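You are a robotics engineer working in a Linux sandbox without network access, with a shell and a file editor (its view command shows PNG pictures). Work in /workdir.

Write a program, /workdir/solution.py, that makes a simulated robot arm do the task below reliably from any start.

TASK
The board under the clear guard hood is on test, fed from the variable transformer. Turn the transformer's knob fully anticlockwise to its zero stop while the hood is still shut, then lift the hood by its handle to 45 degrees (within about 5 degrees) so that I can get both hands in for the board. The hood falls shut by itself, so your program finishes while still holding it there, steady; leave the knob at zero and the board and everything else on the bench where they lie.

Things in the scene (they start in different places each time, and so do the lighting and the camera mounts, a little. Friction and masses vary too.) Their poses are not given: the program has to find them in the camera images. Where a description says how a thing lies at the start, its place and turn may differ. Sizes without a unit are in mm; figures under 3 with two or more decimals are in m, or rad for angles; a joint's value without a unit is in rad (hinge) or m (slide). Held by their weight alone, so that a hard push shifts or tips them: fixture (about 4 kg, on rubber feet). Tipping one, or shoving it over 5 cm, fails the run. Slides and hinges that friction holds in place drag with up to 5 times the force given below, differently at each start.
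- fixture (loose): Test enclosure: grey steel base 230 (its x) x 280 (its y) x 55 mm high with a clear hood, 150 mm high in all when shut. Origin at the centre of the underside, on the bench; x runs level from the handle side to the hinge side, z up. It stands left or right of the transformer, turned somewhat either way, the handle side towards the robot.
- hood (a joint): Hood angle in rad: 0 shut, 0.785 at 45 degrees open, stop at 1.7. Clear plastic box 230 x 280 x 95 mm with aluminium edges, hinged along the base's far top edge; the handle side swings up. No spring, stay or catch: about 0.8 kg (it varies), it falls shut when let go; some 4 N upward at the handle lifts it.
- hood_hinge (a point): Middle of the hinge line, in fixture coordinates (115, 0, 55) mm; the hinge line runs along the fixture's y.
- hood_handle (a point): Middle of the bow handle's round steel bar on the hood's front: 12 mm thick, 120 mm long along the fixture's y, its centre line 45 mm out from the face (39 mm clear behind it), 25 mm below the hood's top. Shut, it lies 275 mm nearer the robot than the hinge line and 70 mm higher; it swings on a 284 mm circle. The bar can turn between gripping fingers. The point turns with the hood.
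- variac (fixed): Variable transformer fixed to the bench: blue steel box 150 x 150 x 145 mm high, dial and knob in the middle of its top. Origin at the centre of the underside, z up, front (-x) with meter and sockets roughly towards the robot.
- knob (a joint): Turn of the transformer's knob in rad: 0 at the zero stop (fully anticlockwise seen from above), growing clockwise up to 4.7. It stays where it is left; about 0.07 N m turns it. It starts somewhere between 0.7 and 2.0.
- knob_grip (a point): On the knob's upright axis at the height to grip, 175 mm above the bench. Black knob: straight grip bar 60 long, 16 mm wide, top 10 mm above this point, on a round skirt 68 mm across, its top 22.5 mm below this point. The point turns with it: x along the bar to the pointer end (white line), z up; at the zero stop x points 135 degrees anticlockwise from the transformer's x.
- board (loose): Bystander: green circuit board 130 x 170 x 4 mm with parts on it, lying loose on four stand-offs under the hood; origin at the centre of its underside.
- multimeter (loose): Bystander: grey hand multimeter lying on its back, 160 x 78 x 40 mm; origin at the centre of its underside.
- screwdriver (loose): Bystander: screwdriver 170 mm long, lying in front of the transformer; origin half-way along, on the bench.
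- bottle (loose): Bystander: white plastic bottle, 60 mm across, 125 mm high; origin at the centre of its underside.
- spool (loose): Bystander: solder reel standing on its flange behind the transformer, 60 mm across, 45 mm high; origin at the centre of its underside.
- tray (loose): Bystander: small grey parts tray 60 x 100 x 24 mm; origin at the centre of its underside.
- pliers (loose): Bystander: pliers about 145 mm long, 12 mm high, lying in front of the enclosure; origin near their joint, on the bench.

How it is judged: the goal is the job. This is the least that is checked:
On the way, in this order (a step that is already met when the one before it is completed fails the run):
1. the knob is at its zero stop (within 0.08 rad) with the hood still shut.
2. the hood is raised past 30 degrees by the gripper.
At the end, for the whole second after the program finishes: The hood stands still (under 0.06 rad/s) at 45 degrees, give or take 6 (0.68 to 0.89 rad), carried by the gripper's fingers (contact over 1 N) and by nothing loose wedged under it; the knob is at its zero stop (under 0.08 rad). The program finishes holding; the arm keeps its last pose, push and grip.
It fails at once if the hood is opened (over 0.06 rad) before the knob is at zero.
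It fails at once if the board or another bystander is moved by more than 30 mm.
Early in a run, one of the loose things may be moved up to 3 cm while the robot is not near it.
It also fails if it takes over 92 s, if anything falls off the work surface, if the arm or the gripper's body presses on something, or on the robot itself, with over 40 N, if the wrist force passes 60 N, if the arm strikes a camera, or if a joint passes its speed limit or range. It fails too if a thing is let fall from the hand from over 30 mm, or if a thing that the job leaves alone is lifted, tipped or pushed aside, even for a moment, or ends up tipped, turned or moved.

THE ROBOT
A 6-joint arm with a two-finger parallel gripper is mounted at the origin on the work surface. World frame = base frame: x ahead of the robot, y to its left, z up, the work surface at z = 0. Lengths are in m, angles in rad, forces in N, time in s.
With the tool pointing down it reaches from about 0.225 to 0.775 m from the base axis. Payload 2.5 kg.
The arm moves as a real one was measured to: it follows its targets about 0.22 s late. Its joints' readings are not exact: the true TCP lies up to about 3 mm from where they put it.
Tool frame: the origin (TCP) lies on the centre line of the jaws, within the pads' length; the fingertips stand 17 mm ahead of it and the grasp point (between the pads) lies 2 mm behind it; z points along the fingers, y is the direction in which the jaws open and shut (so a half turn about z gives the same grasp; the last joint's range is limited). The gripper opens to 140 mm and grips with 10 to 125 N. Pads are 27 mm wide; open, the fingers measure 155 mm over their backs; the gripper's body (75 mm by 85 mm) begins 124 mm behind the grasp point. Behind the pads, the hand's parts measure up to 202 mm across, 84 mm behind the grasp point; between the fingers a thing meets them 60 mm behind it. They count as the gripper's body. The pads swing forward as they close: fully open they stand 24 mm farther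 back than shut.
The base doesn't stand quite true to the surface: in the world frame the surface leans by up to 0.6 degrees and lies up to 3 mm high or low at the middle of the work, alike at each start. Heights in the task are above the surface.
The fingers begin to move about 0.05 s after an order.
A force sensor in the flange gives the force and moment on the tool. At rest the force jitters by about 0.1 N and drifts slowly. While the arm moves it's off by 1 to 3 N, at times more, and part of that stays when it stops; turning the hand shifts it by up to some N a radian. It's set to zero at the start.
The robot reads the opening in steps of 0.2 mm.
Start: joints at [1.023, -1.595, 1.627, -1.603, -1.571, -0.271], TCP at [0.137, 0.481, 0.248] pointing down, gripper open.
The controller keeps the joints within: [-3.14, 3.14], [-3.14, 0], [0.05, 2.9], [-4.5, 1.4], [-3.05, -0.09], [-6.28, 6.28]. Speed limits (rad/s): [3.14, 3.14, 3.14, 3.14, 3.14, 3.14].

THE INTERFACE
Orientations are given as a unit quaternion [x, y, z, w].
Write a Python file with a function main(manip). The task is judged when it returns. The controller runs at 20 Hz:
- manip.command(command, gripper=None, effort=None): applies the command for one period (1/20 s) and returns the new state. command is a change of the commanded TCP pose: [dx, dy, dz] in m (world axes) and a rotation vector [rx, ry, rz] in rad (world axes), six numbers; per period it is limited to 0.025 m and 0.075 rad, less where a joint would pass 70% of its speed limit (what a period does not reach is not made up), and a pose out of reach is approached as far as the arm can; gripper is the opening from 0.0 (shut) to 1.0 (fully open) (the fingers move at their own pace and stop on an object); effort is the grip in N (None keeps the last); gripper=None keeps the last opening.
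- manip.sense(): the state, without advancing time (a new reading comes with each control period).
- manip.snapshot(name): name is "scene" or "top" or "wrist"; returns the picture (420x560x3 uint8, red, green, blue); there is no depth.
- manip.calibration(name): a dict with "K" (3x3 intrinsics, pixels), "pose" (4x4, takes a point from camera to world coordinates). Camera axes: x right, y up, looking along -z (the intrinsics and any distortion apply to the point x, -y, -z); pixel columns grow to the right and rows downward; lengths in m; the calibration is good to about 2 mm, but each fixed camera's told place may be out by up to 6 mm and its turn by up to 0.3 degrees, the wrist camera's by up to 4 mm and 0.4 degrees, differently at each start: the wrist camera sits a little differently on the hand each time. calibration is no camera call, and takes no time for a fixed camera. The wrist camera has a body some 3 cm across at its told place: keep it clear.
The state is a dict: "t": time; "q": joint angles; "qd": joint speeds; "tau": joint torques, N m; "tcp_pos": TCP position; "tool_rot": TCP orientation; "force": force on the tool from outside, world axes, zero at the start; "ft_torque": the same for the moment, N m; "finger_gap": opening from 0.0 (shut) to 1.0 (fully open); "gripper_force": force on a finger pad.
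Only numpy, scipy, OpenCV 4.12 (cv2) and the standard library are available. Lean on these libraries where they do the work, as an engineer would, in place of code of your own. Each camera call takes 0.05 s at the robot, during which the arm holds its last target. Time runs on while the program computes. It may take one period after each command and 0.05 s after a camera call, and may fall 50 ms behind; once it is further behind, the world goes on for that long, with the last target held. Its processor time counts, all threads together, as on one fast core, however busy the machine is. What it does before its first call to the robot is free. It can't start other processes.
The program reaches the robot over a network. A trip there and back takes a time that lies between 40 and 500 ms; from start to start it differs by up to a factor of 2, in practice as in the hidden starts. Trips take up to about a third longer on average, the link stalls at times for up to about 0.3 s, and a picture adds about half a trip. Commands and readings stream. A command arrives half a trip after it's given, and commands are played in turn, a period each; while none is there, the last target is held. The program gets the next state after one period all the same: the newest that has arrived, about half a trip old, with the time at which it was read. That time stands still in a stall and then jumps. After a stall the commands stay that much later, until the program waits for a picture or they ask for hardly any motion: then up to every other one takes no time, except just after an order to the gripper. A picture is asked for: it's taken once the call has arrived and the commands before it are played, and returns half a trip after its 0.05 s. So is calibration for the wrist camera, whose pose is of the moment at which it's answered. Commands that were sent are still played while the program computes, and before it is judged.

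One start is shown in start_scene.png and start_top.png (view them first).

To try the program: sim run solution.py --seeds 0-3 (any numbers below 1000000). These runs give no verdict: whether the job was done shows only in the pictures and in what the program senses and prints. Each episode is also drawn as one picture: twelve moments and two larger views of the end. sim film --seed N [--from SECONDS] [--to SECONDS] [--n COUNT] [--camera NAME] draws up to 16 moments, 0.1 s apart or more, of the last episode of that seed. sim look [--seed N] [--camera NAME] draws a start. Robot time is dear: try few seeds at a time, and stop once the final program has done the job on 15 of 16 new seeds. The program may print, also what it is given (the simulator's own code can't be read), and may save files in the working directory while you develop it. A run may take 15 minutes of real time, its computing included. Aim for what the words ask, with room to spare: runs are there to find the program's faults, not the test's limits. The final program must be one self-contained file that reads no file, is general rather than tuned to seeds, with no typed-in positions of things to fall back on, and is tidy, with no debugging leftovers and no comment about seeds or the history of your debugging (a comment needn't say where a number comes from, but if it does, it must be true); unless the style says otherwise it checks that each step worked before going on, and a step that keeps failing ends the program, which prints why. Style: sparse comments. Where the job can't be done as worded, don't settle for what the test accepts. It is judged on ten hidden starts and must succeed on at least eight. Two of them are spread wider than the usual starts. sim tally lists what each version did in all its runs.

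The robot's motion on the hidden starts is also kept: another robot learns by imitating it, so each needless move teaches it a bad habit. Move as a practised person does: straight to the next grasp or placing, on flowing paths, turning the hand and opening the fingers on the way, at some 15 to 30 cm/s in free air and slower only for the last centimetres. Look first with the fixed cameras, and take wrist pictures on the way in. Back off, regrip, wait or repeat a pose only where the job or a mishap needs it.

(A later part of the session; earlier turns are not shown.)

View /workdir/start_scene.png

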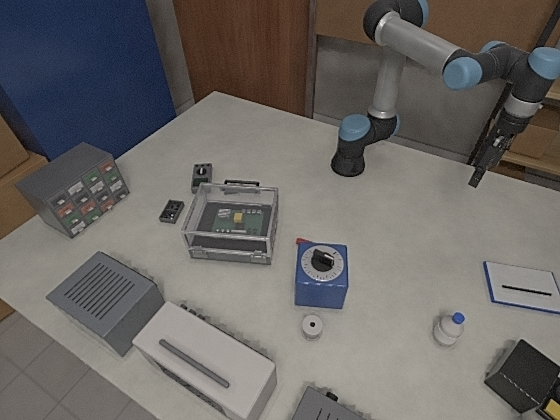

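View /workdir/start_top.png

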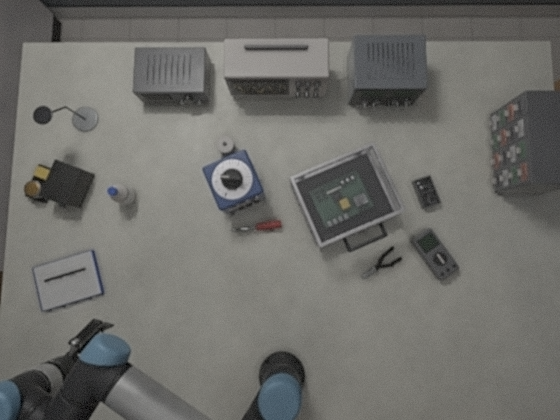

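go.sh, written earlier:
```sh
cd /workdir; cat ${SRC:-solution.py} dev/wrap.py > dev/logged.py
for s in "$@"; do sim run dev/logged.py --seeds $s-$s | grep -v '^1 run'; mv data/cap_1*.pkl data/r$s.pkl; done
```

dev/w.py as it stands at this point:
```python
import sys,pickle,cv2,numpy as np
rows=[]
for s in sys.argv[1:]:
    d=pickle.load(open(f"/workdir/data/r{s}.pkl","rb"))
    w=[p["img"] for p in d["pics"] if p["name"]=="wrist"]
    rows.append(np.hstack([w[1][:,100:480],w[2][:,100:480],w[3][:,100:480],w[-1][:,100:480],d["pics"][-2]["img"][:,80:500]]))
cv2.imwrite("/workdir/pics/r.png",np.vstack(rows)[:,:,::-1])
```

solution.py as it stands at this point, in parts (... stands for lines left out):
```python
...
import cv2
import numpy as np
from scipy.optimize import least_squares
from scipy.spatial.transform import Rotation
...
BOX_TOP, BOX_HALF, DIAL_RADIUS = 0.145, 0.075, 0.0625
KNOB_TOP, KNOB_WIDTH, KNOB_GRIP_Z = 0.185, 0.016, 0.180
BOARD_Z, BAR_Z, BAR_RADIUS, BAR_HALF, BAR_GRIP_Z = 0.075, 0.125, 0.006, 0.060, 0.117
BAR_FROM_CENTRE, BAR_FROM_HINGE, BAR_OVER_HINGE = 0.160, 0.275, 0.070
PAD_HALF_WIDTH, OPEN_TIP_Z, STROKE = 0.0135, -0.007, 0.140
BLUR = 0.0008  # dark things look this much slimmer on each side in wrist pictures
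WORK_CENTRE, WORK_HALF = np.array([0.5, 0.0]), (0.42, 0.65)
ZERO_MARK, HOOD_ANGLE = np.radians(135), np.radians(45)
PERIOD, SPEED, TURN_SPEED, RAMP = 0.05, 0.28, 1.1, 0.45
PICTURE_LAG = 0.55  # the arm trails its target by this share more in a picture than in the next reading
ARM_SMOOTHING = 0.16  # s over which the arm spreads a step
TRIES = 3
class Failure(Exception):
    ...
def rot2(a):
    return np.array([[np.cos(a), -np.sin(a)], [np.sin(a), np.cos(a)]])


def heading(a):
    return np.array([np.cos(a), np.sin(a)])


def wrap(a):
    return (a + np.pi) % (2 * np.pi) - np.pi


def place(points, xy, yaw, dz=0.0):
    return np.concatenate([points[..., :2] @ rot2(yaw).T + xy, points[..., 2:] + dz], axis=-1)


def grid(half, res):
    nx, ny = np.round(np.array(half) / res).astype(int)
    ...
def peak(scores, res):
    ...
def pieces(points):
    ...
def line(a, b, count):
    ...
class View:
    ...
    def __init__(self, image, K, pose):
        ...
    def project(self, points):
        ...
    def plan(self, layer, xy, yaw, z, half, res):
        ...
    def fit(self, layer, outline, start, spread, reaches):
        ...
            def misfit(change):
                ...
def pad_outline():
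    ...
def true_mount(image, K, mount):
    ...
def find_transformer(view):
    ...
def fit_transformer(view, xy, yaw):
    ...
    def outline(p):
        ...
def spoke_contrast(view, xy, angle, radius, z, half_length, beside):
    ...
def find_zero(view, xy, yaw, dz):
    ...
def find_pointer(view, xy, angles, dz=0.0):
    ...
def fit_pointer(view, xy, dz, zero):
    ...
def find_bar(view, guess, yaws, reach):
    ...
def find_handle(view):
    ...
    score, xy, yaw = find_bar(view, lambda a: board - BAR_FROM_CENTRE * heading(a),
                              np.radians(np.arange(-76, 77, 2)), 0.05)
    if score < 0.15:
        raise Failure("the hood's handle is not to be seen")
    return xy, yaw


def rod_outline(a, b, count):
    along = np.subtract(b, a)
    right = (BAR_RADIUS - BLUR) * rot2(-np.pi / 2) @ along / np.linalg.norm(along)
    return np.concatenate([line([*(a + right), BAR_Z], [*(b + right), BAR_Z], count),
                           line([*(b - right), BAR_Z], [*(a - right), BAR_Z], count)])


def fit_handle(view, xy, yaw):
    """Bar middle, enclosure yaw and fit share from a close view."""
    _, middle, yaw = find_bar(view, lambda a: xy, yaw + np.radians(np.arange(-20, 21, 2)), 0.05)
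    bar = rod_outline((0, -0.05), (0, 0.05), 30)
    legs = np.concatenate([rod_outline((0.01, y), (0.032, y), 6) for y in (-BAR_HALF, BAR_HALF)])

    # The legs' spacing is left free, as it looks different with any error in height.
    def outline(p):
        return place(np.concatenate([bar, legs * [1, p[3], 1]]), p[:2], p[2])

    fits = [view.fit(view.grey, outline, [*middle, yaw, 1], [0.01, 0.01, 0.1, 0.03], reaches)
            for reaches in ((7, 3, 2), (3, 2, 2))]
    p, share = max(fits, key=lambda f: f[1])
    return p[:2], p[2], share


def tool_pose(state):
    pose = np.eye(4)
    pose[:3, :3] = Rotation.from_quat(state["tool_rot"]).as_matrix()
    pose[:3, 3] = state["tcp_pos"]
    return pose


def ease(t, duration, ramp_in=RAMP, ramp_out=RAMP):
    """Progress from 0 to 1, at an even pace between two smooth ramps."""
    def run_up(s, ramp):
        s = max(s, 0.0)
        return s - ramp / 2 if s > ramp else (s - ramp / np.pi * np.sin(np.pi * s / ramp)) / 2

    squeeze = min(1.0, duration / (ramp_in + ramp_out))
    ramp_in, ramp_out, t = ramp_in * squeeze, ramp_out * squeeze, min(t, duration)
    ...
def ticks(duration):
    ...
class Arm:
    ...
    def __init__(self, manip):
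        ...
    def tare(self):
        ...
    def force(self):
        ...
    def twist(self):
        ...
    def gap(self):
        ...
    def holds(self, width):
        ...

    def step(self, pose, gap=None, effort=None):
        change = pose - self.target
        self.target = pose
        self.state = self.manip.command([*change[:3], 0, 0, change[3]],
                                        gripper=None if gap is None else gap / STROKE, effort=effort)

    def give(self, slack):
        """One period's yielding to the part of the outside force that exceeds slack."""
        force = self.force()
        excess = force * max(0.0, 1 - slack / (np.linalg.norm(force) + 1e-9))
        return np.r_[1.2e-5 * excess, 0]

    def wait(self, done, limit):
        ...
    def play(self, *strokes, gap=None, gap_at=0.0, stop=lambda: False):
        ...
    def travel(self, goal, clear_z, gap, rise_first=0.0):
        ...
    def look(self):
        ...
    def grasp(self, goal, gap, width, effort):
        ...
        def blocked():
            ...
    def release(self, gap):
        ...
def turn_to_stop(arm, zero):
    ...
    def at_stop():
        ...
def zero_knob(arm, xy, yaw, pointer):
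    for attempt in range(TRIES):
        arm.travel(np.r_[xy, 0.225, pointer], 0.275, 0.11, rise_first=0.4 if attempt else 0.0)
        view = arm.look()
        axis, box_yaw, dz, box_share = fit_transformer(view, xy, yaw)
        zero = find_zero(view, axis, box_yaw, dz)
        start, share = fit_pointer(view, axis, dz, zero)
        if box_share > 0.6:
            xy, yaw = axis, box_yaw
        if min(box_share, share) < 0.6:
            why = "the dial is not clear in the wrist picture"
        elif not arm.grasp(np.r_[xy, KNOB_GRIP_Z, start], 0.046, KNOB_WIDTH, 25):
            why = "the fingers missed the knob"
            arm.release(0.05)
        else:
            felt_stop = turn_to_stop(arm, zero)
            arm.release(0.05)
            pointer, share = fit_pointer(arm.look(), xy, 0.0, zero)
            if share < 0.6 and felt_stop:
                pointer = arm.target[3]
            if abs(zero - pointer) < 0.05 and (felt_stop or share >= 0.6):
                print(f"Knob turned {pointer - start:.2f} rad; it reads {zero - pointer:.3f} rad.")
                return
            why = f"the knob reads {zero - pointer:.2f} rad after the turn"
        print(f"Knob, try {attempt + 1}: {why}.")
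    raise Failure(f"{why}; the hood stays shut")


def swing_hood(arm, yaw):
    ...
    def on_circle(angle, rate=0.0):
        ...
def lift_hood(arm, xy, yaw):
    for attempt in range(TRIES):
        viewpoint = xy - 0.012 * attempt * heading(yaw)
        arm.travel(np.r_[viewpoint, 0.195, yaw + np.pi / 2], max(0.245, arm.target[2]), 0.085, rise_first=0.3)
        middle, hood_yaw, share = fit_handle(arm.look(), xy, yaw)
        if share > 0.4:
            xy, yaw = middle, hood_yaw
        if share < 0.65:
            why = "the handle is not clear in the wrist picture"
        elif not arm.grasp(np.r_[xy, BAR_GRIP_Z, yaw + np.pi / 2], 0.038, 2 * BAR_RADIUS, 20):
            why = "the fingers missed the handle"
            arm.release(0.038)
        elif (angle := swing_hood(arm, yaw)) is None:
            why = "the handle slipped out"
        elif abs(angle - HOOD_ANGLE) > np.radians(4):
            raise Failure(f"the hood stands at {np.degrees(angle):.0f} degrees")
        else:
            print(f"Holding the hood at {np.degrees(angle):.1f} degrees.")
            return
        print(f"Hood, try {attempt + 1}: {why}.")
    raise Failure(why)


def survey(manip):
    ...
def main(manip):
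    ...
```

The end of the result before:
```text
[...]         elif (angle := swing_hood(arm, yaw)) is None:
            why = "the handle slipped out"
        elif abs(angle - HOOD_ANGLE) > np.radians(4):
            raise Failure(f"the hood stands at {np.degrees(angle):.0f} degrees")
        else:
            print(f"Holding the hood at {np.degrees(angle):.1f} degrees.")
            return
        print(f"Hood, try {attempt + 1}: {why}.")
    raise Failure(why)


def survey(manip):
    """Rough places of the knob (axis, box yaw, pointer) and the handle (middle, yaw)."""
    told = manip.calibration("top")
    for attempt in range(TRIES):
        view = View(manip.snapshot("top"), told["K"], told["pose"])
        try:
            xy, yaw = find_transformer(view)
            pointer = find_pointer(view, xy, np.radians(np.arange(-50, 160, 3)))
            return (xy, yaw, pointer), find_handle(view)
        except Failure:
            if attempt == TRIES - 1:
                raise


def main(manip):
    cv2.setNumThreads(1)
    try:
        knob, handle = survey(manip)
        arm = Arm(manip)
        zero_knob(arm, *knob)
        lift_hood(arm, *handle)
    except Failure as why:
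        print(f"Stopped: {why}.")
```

```bash
cd /workdir; python3 - <<'E'
s=open("solution.py").read()
s=s.replace('''def wrap(a):
    return (a + np.pi) % (2 * np.pi) - np.pi


''','')
s=s.replace('''    def give(self, slack):
        """One period's yielding to the part of the outside force that exceeds slack."""''','''    def give(self, slack):
        """One period's yielding to the part of the outside force that exceeds slack (N)."""''')
open("solution.py","w").write(s)
E
grep -n "wrap(" solution.py; sim run solution.py --seeds 2000-2007 | grep -v "printed:"
```

```text
seed 2000: ran (13.11 s)
  peaks (forces smoothed over 0.04 s; joint_speed as a share of its limit): {'wrist_N': 13.27, 'joint_speed': 0.34}
    Knob turned 0.81 rad; it reads -0.008 rad.
    Holding the hood at 44.9 degrees.
seed 2001: ran (15.86 s)
  peaks (forces smoothed over 0.04 s; joint_speed as a share of its limit): {'wrist_N': 13.7, 'joint_speed': 0.35}
    Knob turned 1.73 rad; it reads -0.005 rad.
    Hood, try 1: the handle is not clear in the wrist picture.
    Holding the hood at 44.8 degrees.
seed 2002: ran (13.64 s)
  peaks (forces smoothed over 0.04 s; joint_speed as a share of its limit): {'wrist_N': 13.55, 'joint_speed': 0.35}
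    Knob turned 1.05 rad; it reads -0.004 rad.
    Holding the hood at 44.9 degrees.
seed 2003: ran (13.57 s)
  peaks (forces smoothed over 0.04 s; joint_speed as a share of its limit): {'wrist_N': 13.4, 'joint_speed': 0.34}
    Knob turned 1.02 rad; it reads -0.002 rad.
    Holding the hood at 44.9 degrees.
seed 2004: ran (13.49 s)
  peaks (forces smoothed over 0.04 s; joint_speed as a share of its limit): {'wrist_N': 12.97, 'joint_speed': 0.35}
    Knob turned 1.10 rad; it reads -0.004 rad.
    Holding the hood at 44.9 degrees.
seed 2005: ran (14.19 s)
  peaks (forces smoothed over 0.04 s; joint_speed as a share of its limit): {'wrist_N': 14.41, 'joint_speed': 0.44}
    Knob turned 1.03 rad; it reads -0.014 rad.
    Holding the hood at 44.9 degrees.
seed 2006: ran (14.58 s)
  peaks (forces smoothed over 0.04 s; joint_speed as a share of its limit): {'wrist_N': 13.84, 'joint_speed': 0.43}
    Knob turned 1.18 rad; it reads -0.005 rad.
    Holding the hood at 44.9 degrees.
seed 2007: ran (13.55 s)
  peaks (forces smoothed over 0.04 s; joint_speed as a share of its limit): {'wrist_N': 16.38, 'joint_speed': 0.34}
    Knob turned 0.79 rad; it reads -0.003 rad.
    Holding the hood at 44.9 degrees.
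seed 2000 drawn, picture: /workdir/pics/film_35_2000.png
seed 2001 drawn, picture: /workdir/pics/film_35_2001.png
seed 2002 drawn, picture: /workdir/pics/film_35_2002.png
seed 2003 drawn, picture: /workdir/pics/film_35_2003.png
seed 2004 drawn, picture: /workdir/pics/film_35_2004.png
seed 2005 drawn, picture: /workdir/pics/film_35_2005.png
seed 2006 drawn, picture: /workdir/pics/film_35_2006.png
seed 2007 drawn, picture: /workdir/pics/film_35_2007.png
8 run
```

```bash
cd /workdir; bash dev/go.sh 2001 | grep -v drawn; cd dev; cat > t5.py <<'E'
import sys;sys.path.insert(0,"/workdir")
import pickle
from solution import *
d=pickle.load(open(f"/workdir/data/r2001.pkl","rb"));W=[p for p in d["pics"] if p["name"]=="wrist"];K=d["cal"]["wrist"]["K"]
X=true_mount(W[0]["img"],K,np.linalg.inv(tool_pose(W[0]["after"]))@d["cal"]["wrist"]["pose"])
v=View(d["pics"][0]["img"],d["cal"]["top"]["K"],d["cal"]["top"]["pose"]);h0,hy0=find_handle(v);print(h0,hy0)
ims=[]
for p in W[3:-1]:
    T=tool_pose(p["after"]);T[2,3]+=.004;v=View(p["img"],K,T@X)
    print(find_bar(v,lambda a:h0,hy0+np.radians(np.arange(-20,21,2)),.05),fit_handle(v,h0,hy0))
    ims.append(cv2.resize(p["img"][110:330,170:370],None,fx=3.5,fy=3.5,interpolation=cv2.INTER_CUBIC))
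cv2.imwrite("../pics/r.png",np.hstack(ims)[:,:,::-1])
E
python3 t5.py
```

View /workdir/pics/r.png

```text
seed 2001: ran (13.63 s, 0.05 s of it while the program computed)
  peaks (forces smoothed over 0.04 s; joint_speed as a share of its limit): {'wrist_N': 10.42, 'joint_speed': 0.35}
  printed:
    Knob turned 1.73 rad; it reads -0.010 rad.
    Hood, try 1: the handle is not clear in the wrist picture.
    Hood, try 2: the handle is not clear in the wrist picture.
    Hood, try 3: the handle is not clear in the wrist picture.
    Stopped: the handle is not clear in the wrist picture.
[ 0.40082677 -0.20960136] 0.767944870877505
(0.71956467628479, array([ 0.39933873, -0.21381867]), np.float64(0.767944870877505)) (array([ 0.39735555, -0.21405632]), np.float64(0.7431715781569114), np.float64(0.5952380952380952))
(0.6967661380767822, array([ 0.39794941, -0.21237999]), np.float64(0.767944870877505)) (array([ 0.39741112, -0.2137886 ]), np.float64(0.7468962537970549), np.float64(0.5714285714285714))
(0.6592617630958557, array([ 0.39794941, -0.21237999]), np.float64(0.767944870877505)) (array([ 0.39741094, -0.21358684]), np.float64(0.7453143095756447), np.float64(0.5714285714285714))
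```

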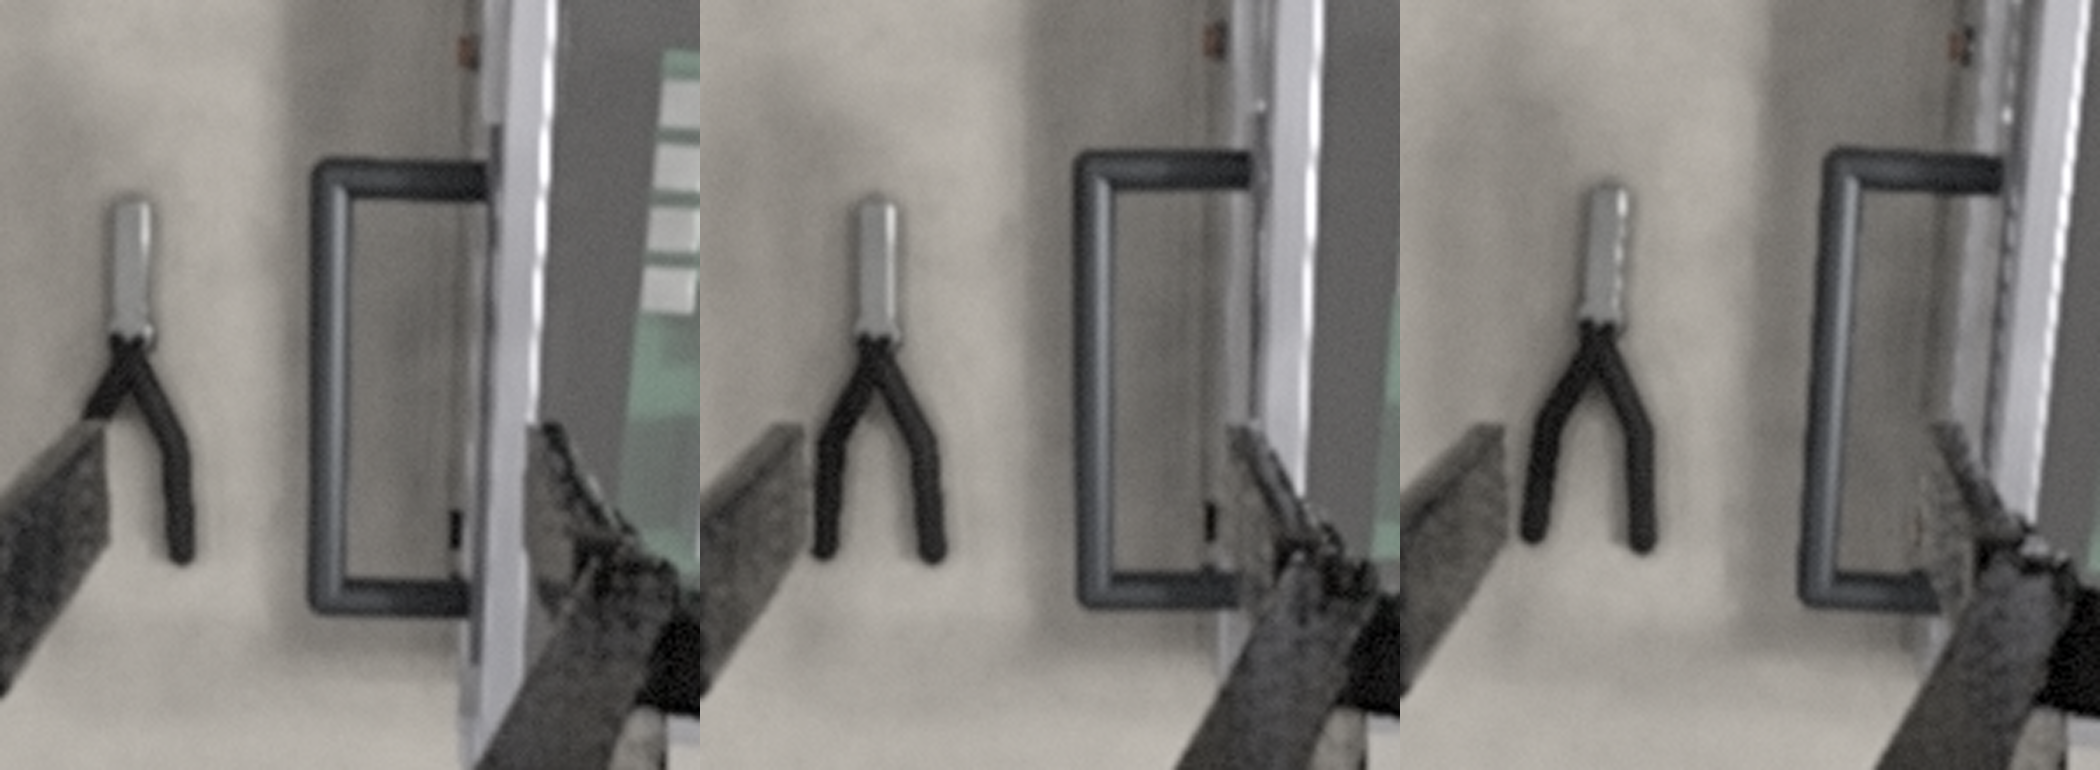

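```bash
cd /workdir; python3 - <<'E'
s=open("solution.py").read()
a=s.index("def rod_outline");b=s.index("def tool_pose")
s=s[:a]+'''def rod_outline(a, b, count):
    along = np.subtract(b, a)
    right = (BAR_RADIUS - BLUR) * rot2(-np.pi / 2) @ along / np.linalg.norm(along)
    return np.concatenate([line([*(a + right), BAR_Z], [*(b + right), BAR_Z], count),
                           line([*(b - right), BAR_Z], [*(a - right), BAR_Z], count)])


def centre_on_bar(view, xy, yaw):
    """Shift across the bar to the strip, as wide as the bar, in which the brightness changes most."""
    res = 0.00025
    across = view.plan(view.grey, xy, yaw, BAR_Z, (0.012, 0.045), res).mean(0)
    change = np.convolve(np.sqrt(abs(np.gradient(across))), np.ones(round(2.3 * BAR_RADIUS / res)), "valid")
    return xy + (change.argmax() - (len(change) - 1) / 2) * res * heading(yaw)


def fit_handle(view, xy, yaw):
    """Bar middle, enclosure yaw and fit share from a close view."""
    _, middle, yaw = find_bar(view, lambda a: xy, yaw + np.radians(np.arange(-20, 21, 2)), 0.05)
    bar = rod_outline((0, -0.05), (0, 0.05), 30)
    legs = np.concatenate([rod_outline((0.01, y), (0.032, y), 6) for y in (-BAR_HALF, BAR_HALF)])

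    # A highlight makes the bar look thinner, and an error in height changes the legs' spacing.
    def outline(p):
        return place(np.concatenate([bar * [p[3], 1, 1], legs * [1, p[4], 1]]), p[:2], p[2])

    fits = [view.fit(view.grey, outline, [*middle, yaw, 1, 1], [0.01, 0.01, 0.1, 0.3, 0.03], reaches)
            for reaches in ((7, 3, 2), (3, 2, 2))]
    p, share = max(fits, key=lambda f: f[1])
    print("   w %.2f shift %.2f" % (p[3], (centre_on_bar(view, p[:2], p[2]) - p[:2]) @ heading(p[2]) * 1e3), end=" ")
    return centre_on_bar(view, p[:2], p[2]), p[2], share


'''+s[b:]
open("solution.py","w").write(s)
E
cd dev; cat > t6.py <<'E'
import sys;sys.path.insert(0,"/workdir")
import pickle
from solution import *
import matplotlib
E
cat > t6.py <<'E'
import sys;sys.path.insert(0,"/workdir")
import pickle
from solution import *
ims=[]
for s in sys.argv[1:]:
    d=pickle.load(open(f"/workdir/data/r{s}.pkl","rb"));W=[p for p in d["pics"] if p["name"]=="wrist"];K=d["cal"]["wrist"]["K"]
    X=true_mount(W[0]["img"],K,np.linalg.inv(tool_pose(W[0]["after"]))@d["cal"]["wrist"]["pose"])
    v=View(d["pics"][0]["img"],d["cal"]["top"]["K"],d["cal"]["top"]["pose"]);h0,hy0=find_handle(v)
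    for p in (W[3:-1] if s=="2001" else W[-2:-1]):
        T=tool_pose(p["after"]);T[2,3]+=.004;v=View(p["img"],K,T@X)
        h,y,sh=fit_handle(v,h0,hy0);print(s,h.round(4),round(y,3),round(sh,2))
        im=v.plan(p["img"],h,y,BAR_Z,(.015,.05),.0002);im[::8,[45,105]]=255,0,0;ims.append(im)
cv2.imwrite("../pics/r.png",np.hstack(ims)[:,:,::-1])
E
python3 t6.py 0 2 3 5 11 128 138 121 151 2001
```

View /workdir/pics/r.png

```text
   w 1.03 shift 0.00 0 [0.403  0.3297] -0.397 1.0
   w 1.01 shift 0.00 2 [0.4648 0.1448] -0.693 1.0
   w 0.42 shift 2.50 3 [ 0.3867 -0.2115] 0.426 0.82
   w 1.01 shift 0.00 5 [ 0.4305 -0.1442] 0.443 1.0
   w 1.01 shift 0.00 11 [0.4121 0.3408] -0.37 1.0
   w 1.04 shift 0.00 128 [ 0.4614 -0.1995] 0.439 1.0
   w 1.03 shift 0.00 138 [0.433  0.2534] 0.011 0.94
   w 1.06 shift -0.25 121 [0.447  0.2793] -0.222 0.94
   w 1.03 shift 0.00 151 [ 0.4383 -0.2451] 0.5 0.94
   w 0.60 shift 2.25 2001 [ 0.4007 -0.2112] 0.745 0.95
   w 0.61 shift 2.25 2001 [ 0.4005 -0.2108] 0.749 0.93
   w 0.63 shift 2.00 2001 [ 0.4002 -0.2109] 0.746 0.93
```

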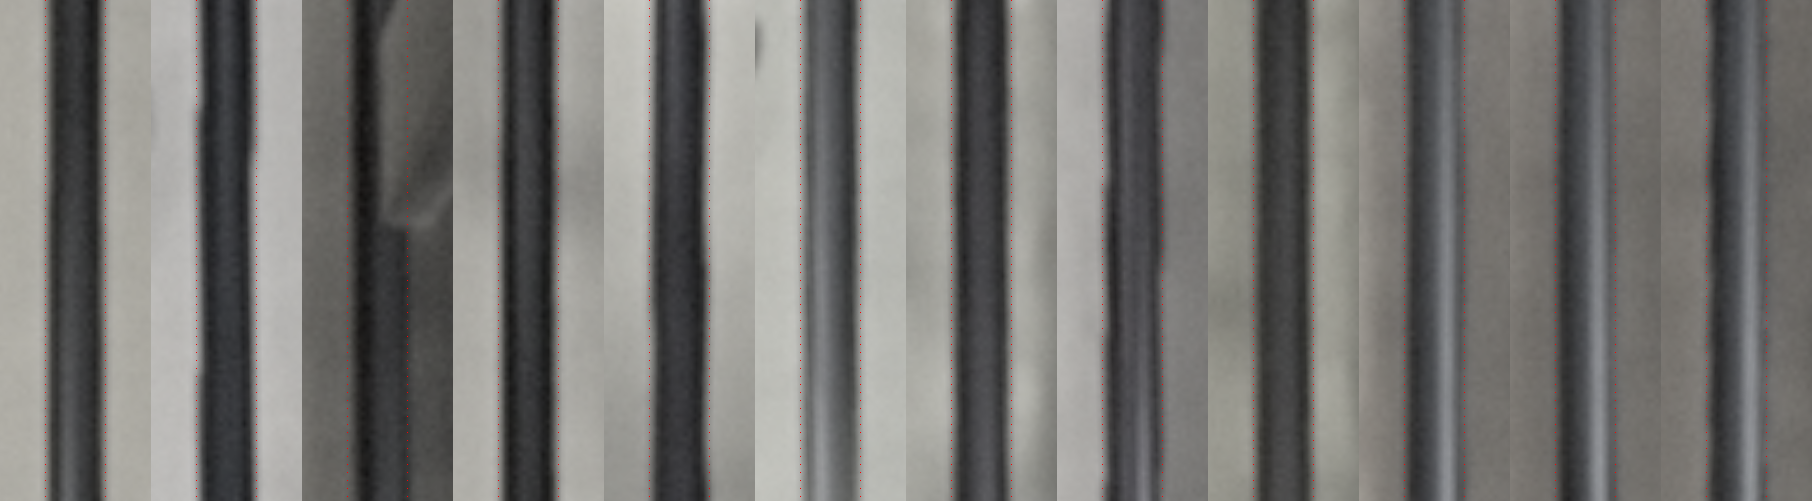

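```bash
cd /workdir; python3 - <<'E'
s=open("solution.py").read()
import re
s=re.sub(r'    print\("   w .*\n','',s)
s=s.replace('''        if box_share > 0.6:
            xy, yaw = axis, box_yaw
        if min(box_share, share) < 0.6:
''','''        if share < 0.6:
            start = pointer  # the rough angle will do, as the closing pads square the knob up
        if box_share < LEAST_SHARE[attempt]:
''')
s=s.replace("arm.grasp(np.r_[xy, KNOB_GRIP_Z, start]","arm.grasp(np.r_[axis, KNOB_GRIP_Z, start]")
s=s.replace('''            pointer, share = fit_pointer(arm.look(), xy, 0.0, zero)
            if share < 0.6 and felt_stop:
                pointer = arm.target[3]
''','''            pointer, share = fit_pointer(arm.look(), axis, 0.0, zero)
            if share < 0.6:
                pointer = arm.target[3]
''')
s=s.replace("        if share < 0.65:","        if share < LEAST_SHARE[attempt]:")
s=s.replace("TRIES = 3","TRIES = 3\nLEAST_SHARE = (0.7, 0.6, 0.45)  # of an outline that must fit, at each try")
open("solution.py","w").write(s)
E
sed -n '/^def zero_knob/,/^def swing/p' solution.py; cd dev; sed -i 's/<=.35/<=.3/' t4.py; python3 t4.py 0 2 5 11 128 138 121 151 2001
```

```text
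def zero_knob(arm, xy, yaw, pointer):
    for attempt in range(TRIES):
        arm.travel(np.r_[xy, 0.225, pointer], 0.275, 0.11, rise_first=0.4 if attempt else 0.0)
        view = arm.look()
        axis, box_yaw, dz, box_share = fit_transformer(view, xy, yaw)
        zero = find_zero(view, axis, box_yaw, dz)
        start, share = fit_pointer(view, axis, dz, zero)
        if share < 0.6:
            start = pointer  # the rough angle will do, as the closing pads square the knob up
        if box_share < LEAST_SHARE[attempt]:
            why = "the dial is not clear in the wrist picture"
        elif not arm.grasp(np.r_[axis, KNOB_GRIP_Z, start], 0.046, KNOB_WIDTH, 25):
            why = "the fingers missed the knob"
            arm.release(0.05)
        else:
            felt_stop = turn_to_stop(arm, zero)
            arm.release(0.05)
            pointer, share = fit_pointer(arm.look(), axis, 0.0, zero)
            if share < 0.6:
                pointer = arm.target[3]
            if abs(zero - pointer) < 0.05 and (felt_stop or share >= 0.6):
                print(f"Knob turned {pointer - start:.2f} rad; it reads {zero - pointer:.3f} rad.")
                return
            why = f"the knob reads {zero - pointer:.2f} rad after the turn"
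        print(f"Knob, try {attempt + 1}: {why}.")
    raise Failure(f"{why}; the hood stays shut")


def swing_hood(arm, yaw):
0 coarse err [ 3.05 -0.89] [ 6.74 -1.06] 2nd view [ 0.31 -0.56] dz -0.5 [0.99 1.   1.   1.  ] [0.04 0.05 0.01] [0.02 0.03 0.  ] [3.47 4.3  0.4 ]
   accepted 28 of 30 worst accepted [0.59 0.41 0.27]
2 coarse err [3.35 2.96] [5.37 0.54] 2nd view [0.22 0.8 ] dz -1.3 [0.99 1.   1.   1.  ] [0.05 0.05 0.01] [0.01 0.03 0.  ] [0.86 0.47 0.21]
   accepted 30 of 30 worst accepted [0.86 0.47 0.21]
5 coarse err [-1.71 -5.12] [-0.62 -0.69] 2nd view [0.01 0.44] dz -0.8 [0.99 1.   1.   1.  ] [0.05 0.07 0.02] [0.02 0.02 0.  ] [1.03 0.32 0.17]
   accepted 30 of 30 worst accepted [1.03 0.32 0.17]
11 coarse err [-9.14  0.38] [-7.6  -2.51] 2nd view [0.17 0.89] dz -1.9 [0.99 1.   1.   1.  ] [0.03 0.04 0.01] [0.02 0.03 0.  ] [0.34 0.22 0.13]
   accepted 30 of 30 worst accepted [0.34 0.22 0.13]
128 coarse err [-2.12 -1.95] [-0.2   0.65] 2nd view [0.15 0.29] dz 1.0 [0.98 1.   1.   0.99] [0.06 0.09 0.03] [0.01 0.06 0.01] [0.8  0.26 0.31]
   accepted 29 of 30 worst accepted [0.8  0.26 0.2 ]
138 coarse err [-0.62 -1.68] [ 0.97 -6.67] 2nd view [ 0.27 -0.12] dz -1.6 [0.99 1.   1.   0.99] [0.07 0.04 0.02] [0.01 0.05 0.07] [0.61 0.38 0.3 ]
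   accepted 30 of 30 worst accepted [0.61 0.38 0.3 ]
121 coarse err [-9.33 -3.69] [-8.61 -5.68] 2nd view [-0.18  0.06] dz -1.4 [0.99 1.   1.   0.95] [0.06 0.04 0.01] [0.02 0.02 0.07] [7.46 7.56 0.56]
   accepted 29 of 30 worst accepted [5.12 0.33 0.29]
151 coarse err [-6.38  0.01] [-4.84  1.92] 2nd view [0.07 0.39] dz 0.1 [0.98 1.   1.   0.94] [0.05 0.04 0.02] [0.02 0.03 0.07] [5.3  0.68 0.25]
   accepted 30 of 30 worst accepted [5.3  0.68 0.25]
2001 coarse err [-0.38 -0.42] [-0.4  1.9] 2nd view [0.08 0.53] dz 1.2 [0.99 1.   1.   0.95] [0.05 0.1  0.01] [0.01 0.03 0.05] [ 4.91 11.97  0.6 ]
   accepted 26 of 30 worst accepted [0.51 0.28 0.26]
```

```bash
cd /workdir; python3 - <<'E'
s=open("solution.py").read()
s=s.replace("across = view.plan(view.grey, xy, yaw, BAR_Z, (0.012, 0.045), res).mean(0)","across = np.median(view.plan(view.grey, xy, yaw, BAR_Z, (0.012, 0.045), res), axis=0)")
s=s.replace("    return centre_on_bar(view, p[:2], p[2]), p[2], share","    middle = p[:2] if p[3] > 0.85 else centre_on_bar(view, p[:2], p[2])\n    return middle, p[2], share")
open("solution.py","w").write(s)
E
cd dev; python3 t4.py 0 2 121 151 2001 | grep acc; python3 t6.py 2001 3; cd ..; awk 'length>120' solution.py; sim run solution.py --seeds 2001-2001
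```

```text
   accepted 28 of 30 worst accepted [4.04 0.41 0.27]
   accepted 30 of 30 worst accepted [0.26 0.47 0.21]
   accepted 29 of 30 worst accepted [1.02 0.33 0.29]
   accepted 30 of 30 worst accepted [0.36 0.68 0.25]
   accepted 26 of 30 worst accepted [5.02 0.28 0.26]
2001 [ 0.4007 -0.2112] 0.745 0.95
2001 [ 0.4003 -0.211 ] 0.749 0.93
2001 [ 0.4002 -0.2109] 0.746 0.93
3 [ 0.3869 -0.2114] 0.426 0.82
seed 2001: ran (14.36 s)
  peaks (forces smoothed over 0.04 s; joint_speed as a share of its limit): {'wrist_N': 13.07, 'joint_speed': 0.35}
  printed:
    Knob turned 1.73 rad; it reads -0.005 rad.
    Holding the hood at 44.8 degrees.
seed 2001 drawn, picture: /workdir/pics/film_37_2001.png
1 run
```

```bash
cd /workdir; sim run solution.py --seeds 3000-3007 | grep -v "printed:\|drawn"
```

```text
seed 3000: ran (13.23 s)
  peaks (forces smoothed over 0.04 s; joint_speed as a share of its limit): {'wrist_N': 13.48, 'joint_speed': 0.35}
    Knob turned 1.22 rad; it reads -0.008 rad.
    Holding the hood at 44.9 degrees.
seed 3001: ran (14.28 s)
  peaks (forces smoothed over 0.04 s; joint_speed as a share of its limit): {'wrist_N': 14.49, 'joint_speed': 0.35}
    Knob turned 1.42 rad; it reads -0.009 rad.
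    Holding the hood at 44.9 degrees.
seed 3002: ran (13.47 s)
  peaks (forces smoothed over 0.04 s; joint_speed as a share of its limit): {'wrist_N': 13.81, 'joint_speed': 0.34}
    Knob turned 0.86 rad; it reads -0.002 rad.
    Holding the hood at 44.9 degrees.
seed 3003: ran (14.25 s)
  peaks (forces smoothed over 0.04 s; joint_speed as a share of its limit): {'wrist_N': 15.34, 'joint_speed': 0.38}
    Knob turned 0.86 rad; it reads -0.001 rad.
    Holding the hood at 44.9 degrees.
seed 3004: ran (15.08 s)
  peaks (forces smoothed over 0.04 s; joint_speed as a share of its limit): {'wrist_N': 15.64, 'joint_speed': 0.34}
    Knob turned 0.82 rad; it reads 0.005 rad.
    Holding the hood at 44.9 degrees.
seed 3005: ran (13.63 s)
  peaks (forces smoothed over 0.04 s; joint_speed as a share of its limit): {'wrist_N': 14.09, 'joint_speed': 0.35}
    Knob turned 1.51 rad; it reads 0.001 rad.
    Holding the hood at 44.9 degrees.
seed 3006: ran (13.38 s)
  peaks (forces smoothed over 0.04 s; joint_speed as a share of its limit): {'wrist_N': 14.38, 'joint_speed': 0.35}
    Knob turned 1.11 rad; it reads -0.012 rad.
    Holding the hood at 44.9 degrees.
seed 3007: ran (13.79 s)
  peaks (forces smoothed over 0.04 s; joint_speed as a share of its limit): {'wrist_N': 13.88, 'joint_speed': 0.35}
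    Knob turned 1.33 rad; it reads -0.018 rad.
    Holding the hood at 44.9 degrees.
8 run
```

```bash
cd /workdir; sim run solution.py --seeds 3008-3015 | grep -v "printed:\|drawn"; python3 - <<'E'
import cv2,glob,numpy as np
t=[]
for s in range(3000,3016):
    im=cv2.imread(glob.glob(f"pics/film_*_{s}.png")[0]);t.append(np.hstack([im[675:1025,170:520],im[735:1085,700:1100]]))
for k in (0,1): cv2.imwrite(f"pics/end{k}.png",np.vstack([np.hstack(t[8*k+2*i:8*k+2*i+2]) for i in range(4)]))
E
sim tally
```

View /workdir/pics/end0.png

View /workdir/pics/end1.png

```text
seed 3008: ran (15.21 s)
  peaks (forces smoothed over 0.04 s; joint_speed as a share of its limit): {'wrist_N': 17.46, 'joint_speed': 0.43}
    Knob turned 1.96 rad; it reads 0.004 rad.
    Holding the hood at 44.9 degrees.
seed 3009: ran (14.86 s)
  peaks (forces smoothed over 0.04 s; joint_speed as a share of its limit): {'wrist_N': 14.5, 'joint_speed': 0.52}
    Knob turned 1.52 rad; it reads -0.003 rad.
    Holding the hood at 44.9 degrees.
seed 3010: ran (13.24 s)
  peaks (forces smoothed over 0.04 s; joint_speed as a share of its limit): {'wrist_N': 14.39, 'joint_speed': 0.35}
    Knob turned 1.17 rad; it reads -0.002 rad.
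    Holding the hood at 44.9 degrees.
seed 3011: ran (15.06 s)
  peaks (forces smoothed over 0.04 s; joint_speed as a share of its limit): {'wrist_N': 12.32, 'joint_speed': 0.51}
    Knob turned 1.17 rad; it reads -0.001 rad.
    Holding the hood at 44.9 degrees.
seed 3012: ran (13.03 s)
  peaks (forces smoothed over 0.04 s; joint_speed as a share of its limit): {'wrist_N': 12.98, 'joint_speed': 0.35}
    Knob turned 1.00 rad; it reads -0.008 rad.
    Holding the hood at 44.9 degrees.
seed 3013: ran (12.84 s)
  peaks (forces smoothed over 0.04 s; joint_speed as a share of its limit): {'wrist_N': 13.37, 'joint_speed': 0.34}
    Knob turned 0.73 rad; it reads -0.004 rad.
    Holding the hood at 44.9 degrees.
seed 3014: ran (13.88 s)
  peaks (forces smoothed over 0.04 s; joint_speed as a share of its limit): {'wrist_N': 11.15, 'joint_speed': 0.35}
    Knob turned 1.61 rad; it reads -0.002 rad.
    Holding the hood at 44.9 degrees.
seed 3015: ran (13.22 s)
  peaks (forces smoothed over 0.04 s; joint_speed as a share of its limit): {'wrist_N': 13.08, 'joint_speed': 0.35}
    Knob turned 1.18 rad; it reads -0.002 rad.
    Holding the hood at 44.9 degrees.
8 run
version 1, dev/cap.py: 1 runs, on seeds 0; peak wrist force 0 N, highest fall 0 mm, largest shift of a thing to be left alone 0 mm
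version 2, dev/cap.py: 11 runs, on seeds 1-11; peak wrist force 0 N, highest fall 0 mm, largest shift of a thing to be left alone 0 mm
version 3, dev/exp1.py: 4 runs, on seeds 0-1,6-7; peak wrist force 1 N, highest fall 0 mm, largest shift of a thing to be left alone 0 mm
version 4, dev/logged.py: 1 runs, on seeds 0; peak wrist force 28 N, highest fall 0 mm, largest shift of a thing to be left alone 4 mm
version 5, dev/logged.py: 3 runs, on seeds 0,2,5; peak wrist force 29 N, highest fall 0 mm, largest shift of a thing to be left alone 2 mm
version 6, dev/logged.py: 2 runs, on seeds 2,11; peak wrist force 15 N, highest fall 0 mm, largest shift of a thing to be left alone 0 mm
version 7, dev/logged.py: 4 runs, on seeds 121,128,138,151; peak wrist force 24 N, highest fall 0 mm, largest shift of a thing to be left alone 0 mm
version 8, dev/logged.py: 1 runs, on seeds 3; peak wrist force 17 N, highest fall 0 mm, largest shift of a thing to be left alone 2 mm
version 9, solution.py: 8 runs, on seeds 2000-2007; peak wrist force 16 N, highest fall 0 mm, largest shift of a thing to be left alone 0 mm
version 10, dev/logged.py: 1 runs, on seeds 2001; peak wrist force 10 N, highest fall 0 mm, largest shift of a thing to be left alone 0 mm
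version 11, solution.py as it stands: 17 runs, on seeds 2001,3000-3015; peak wrist force 18 N, highest fall 0 mm, largest shift of a thing to be left alone 0 mm
```

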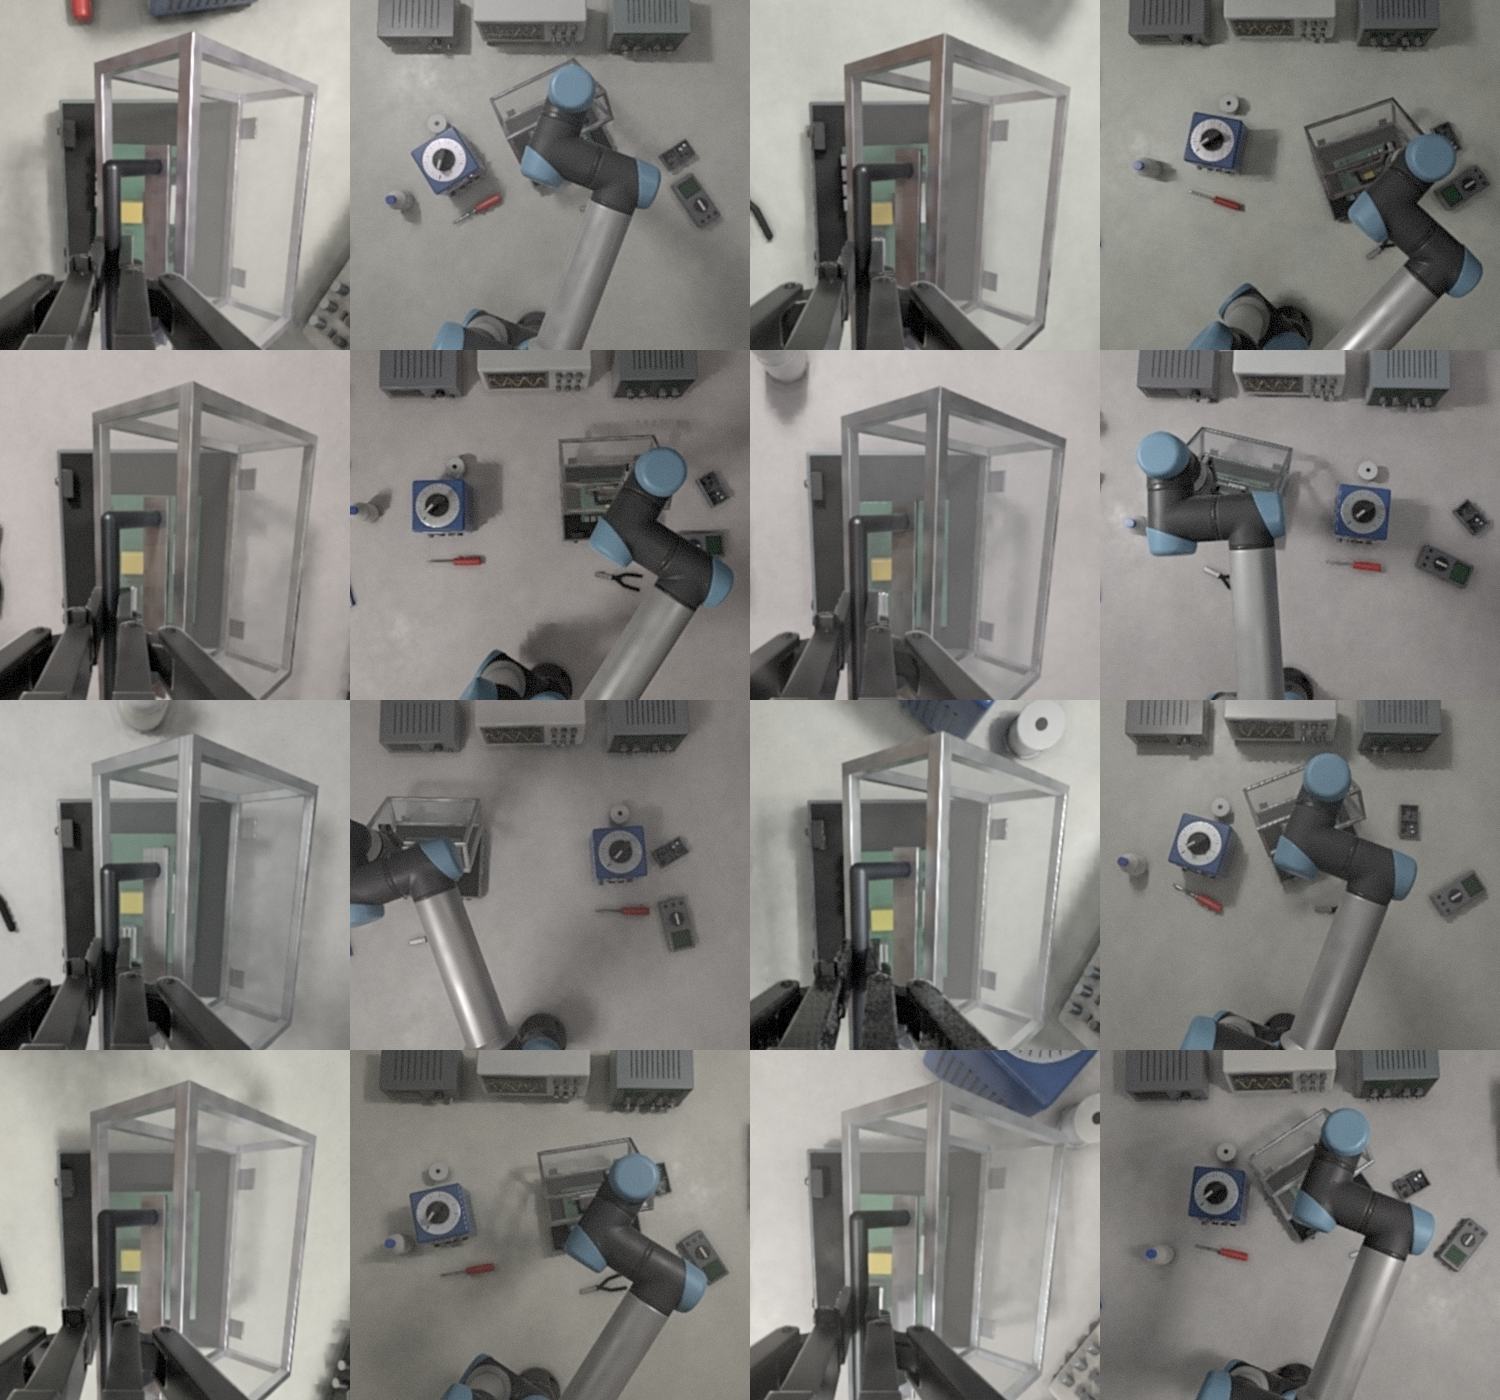

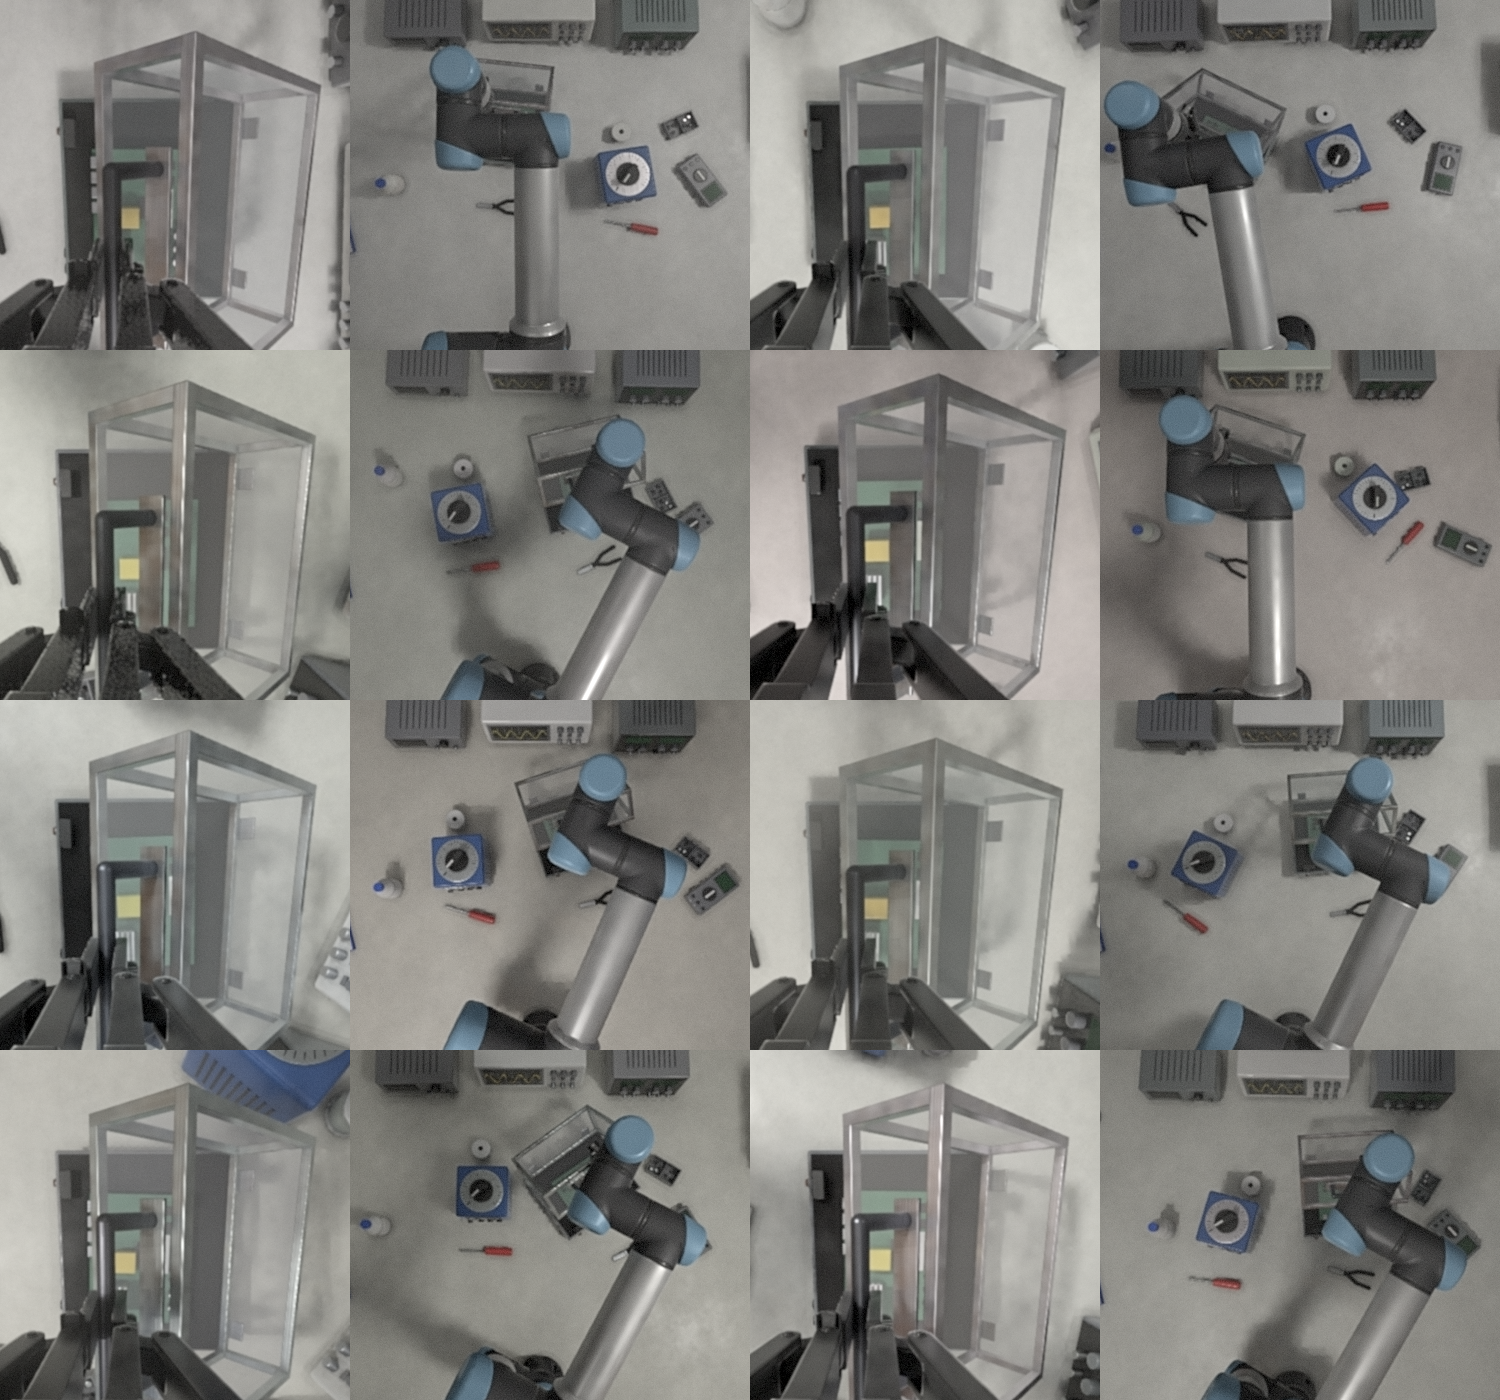

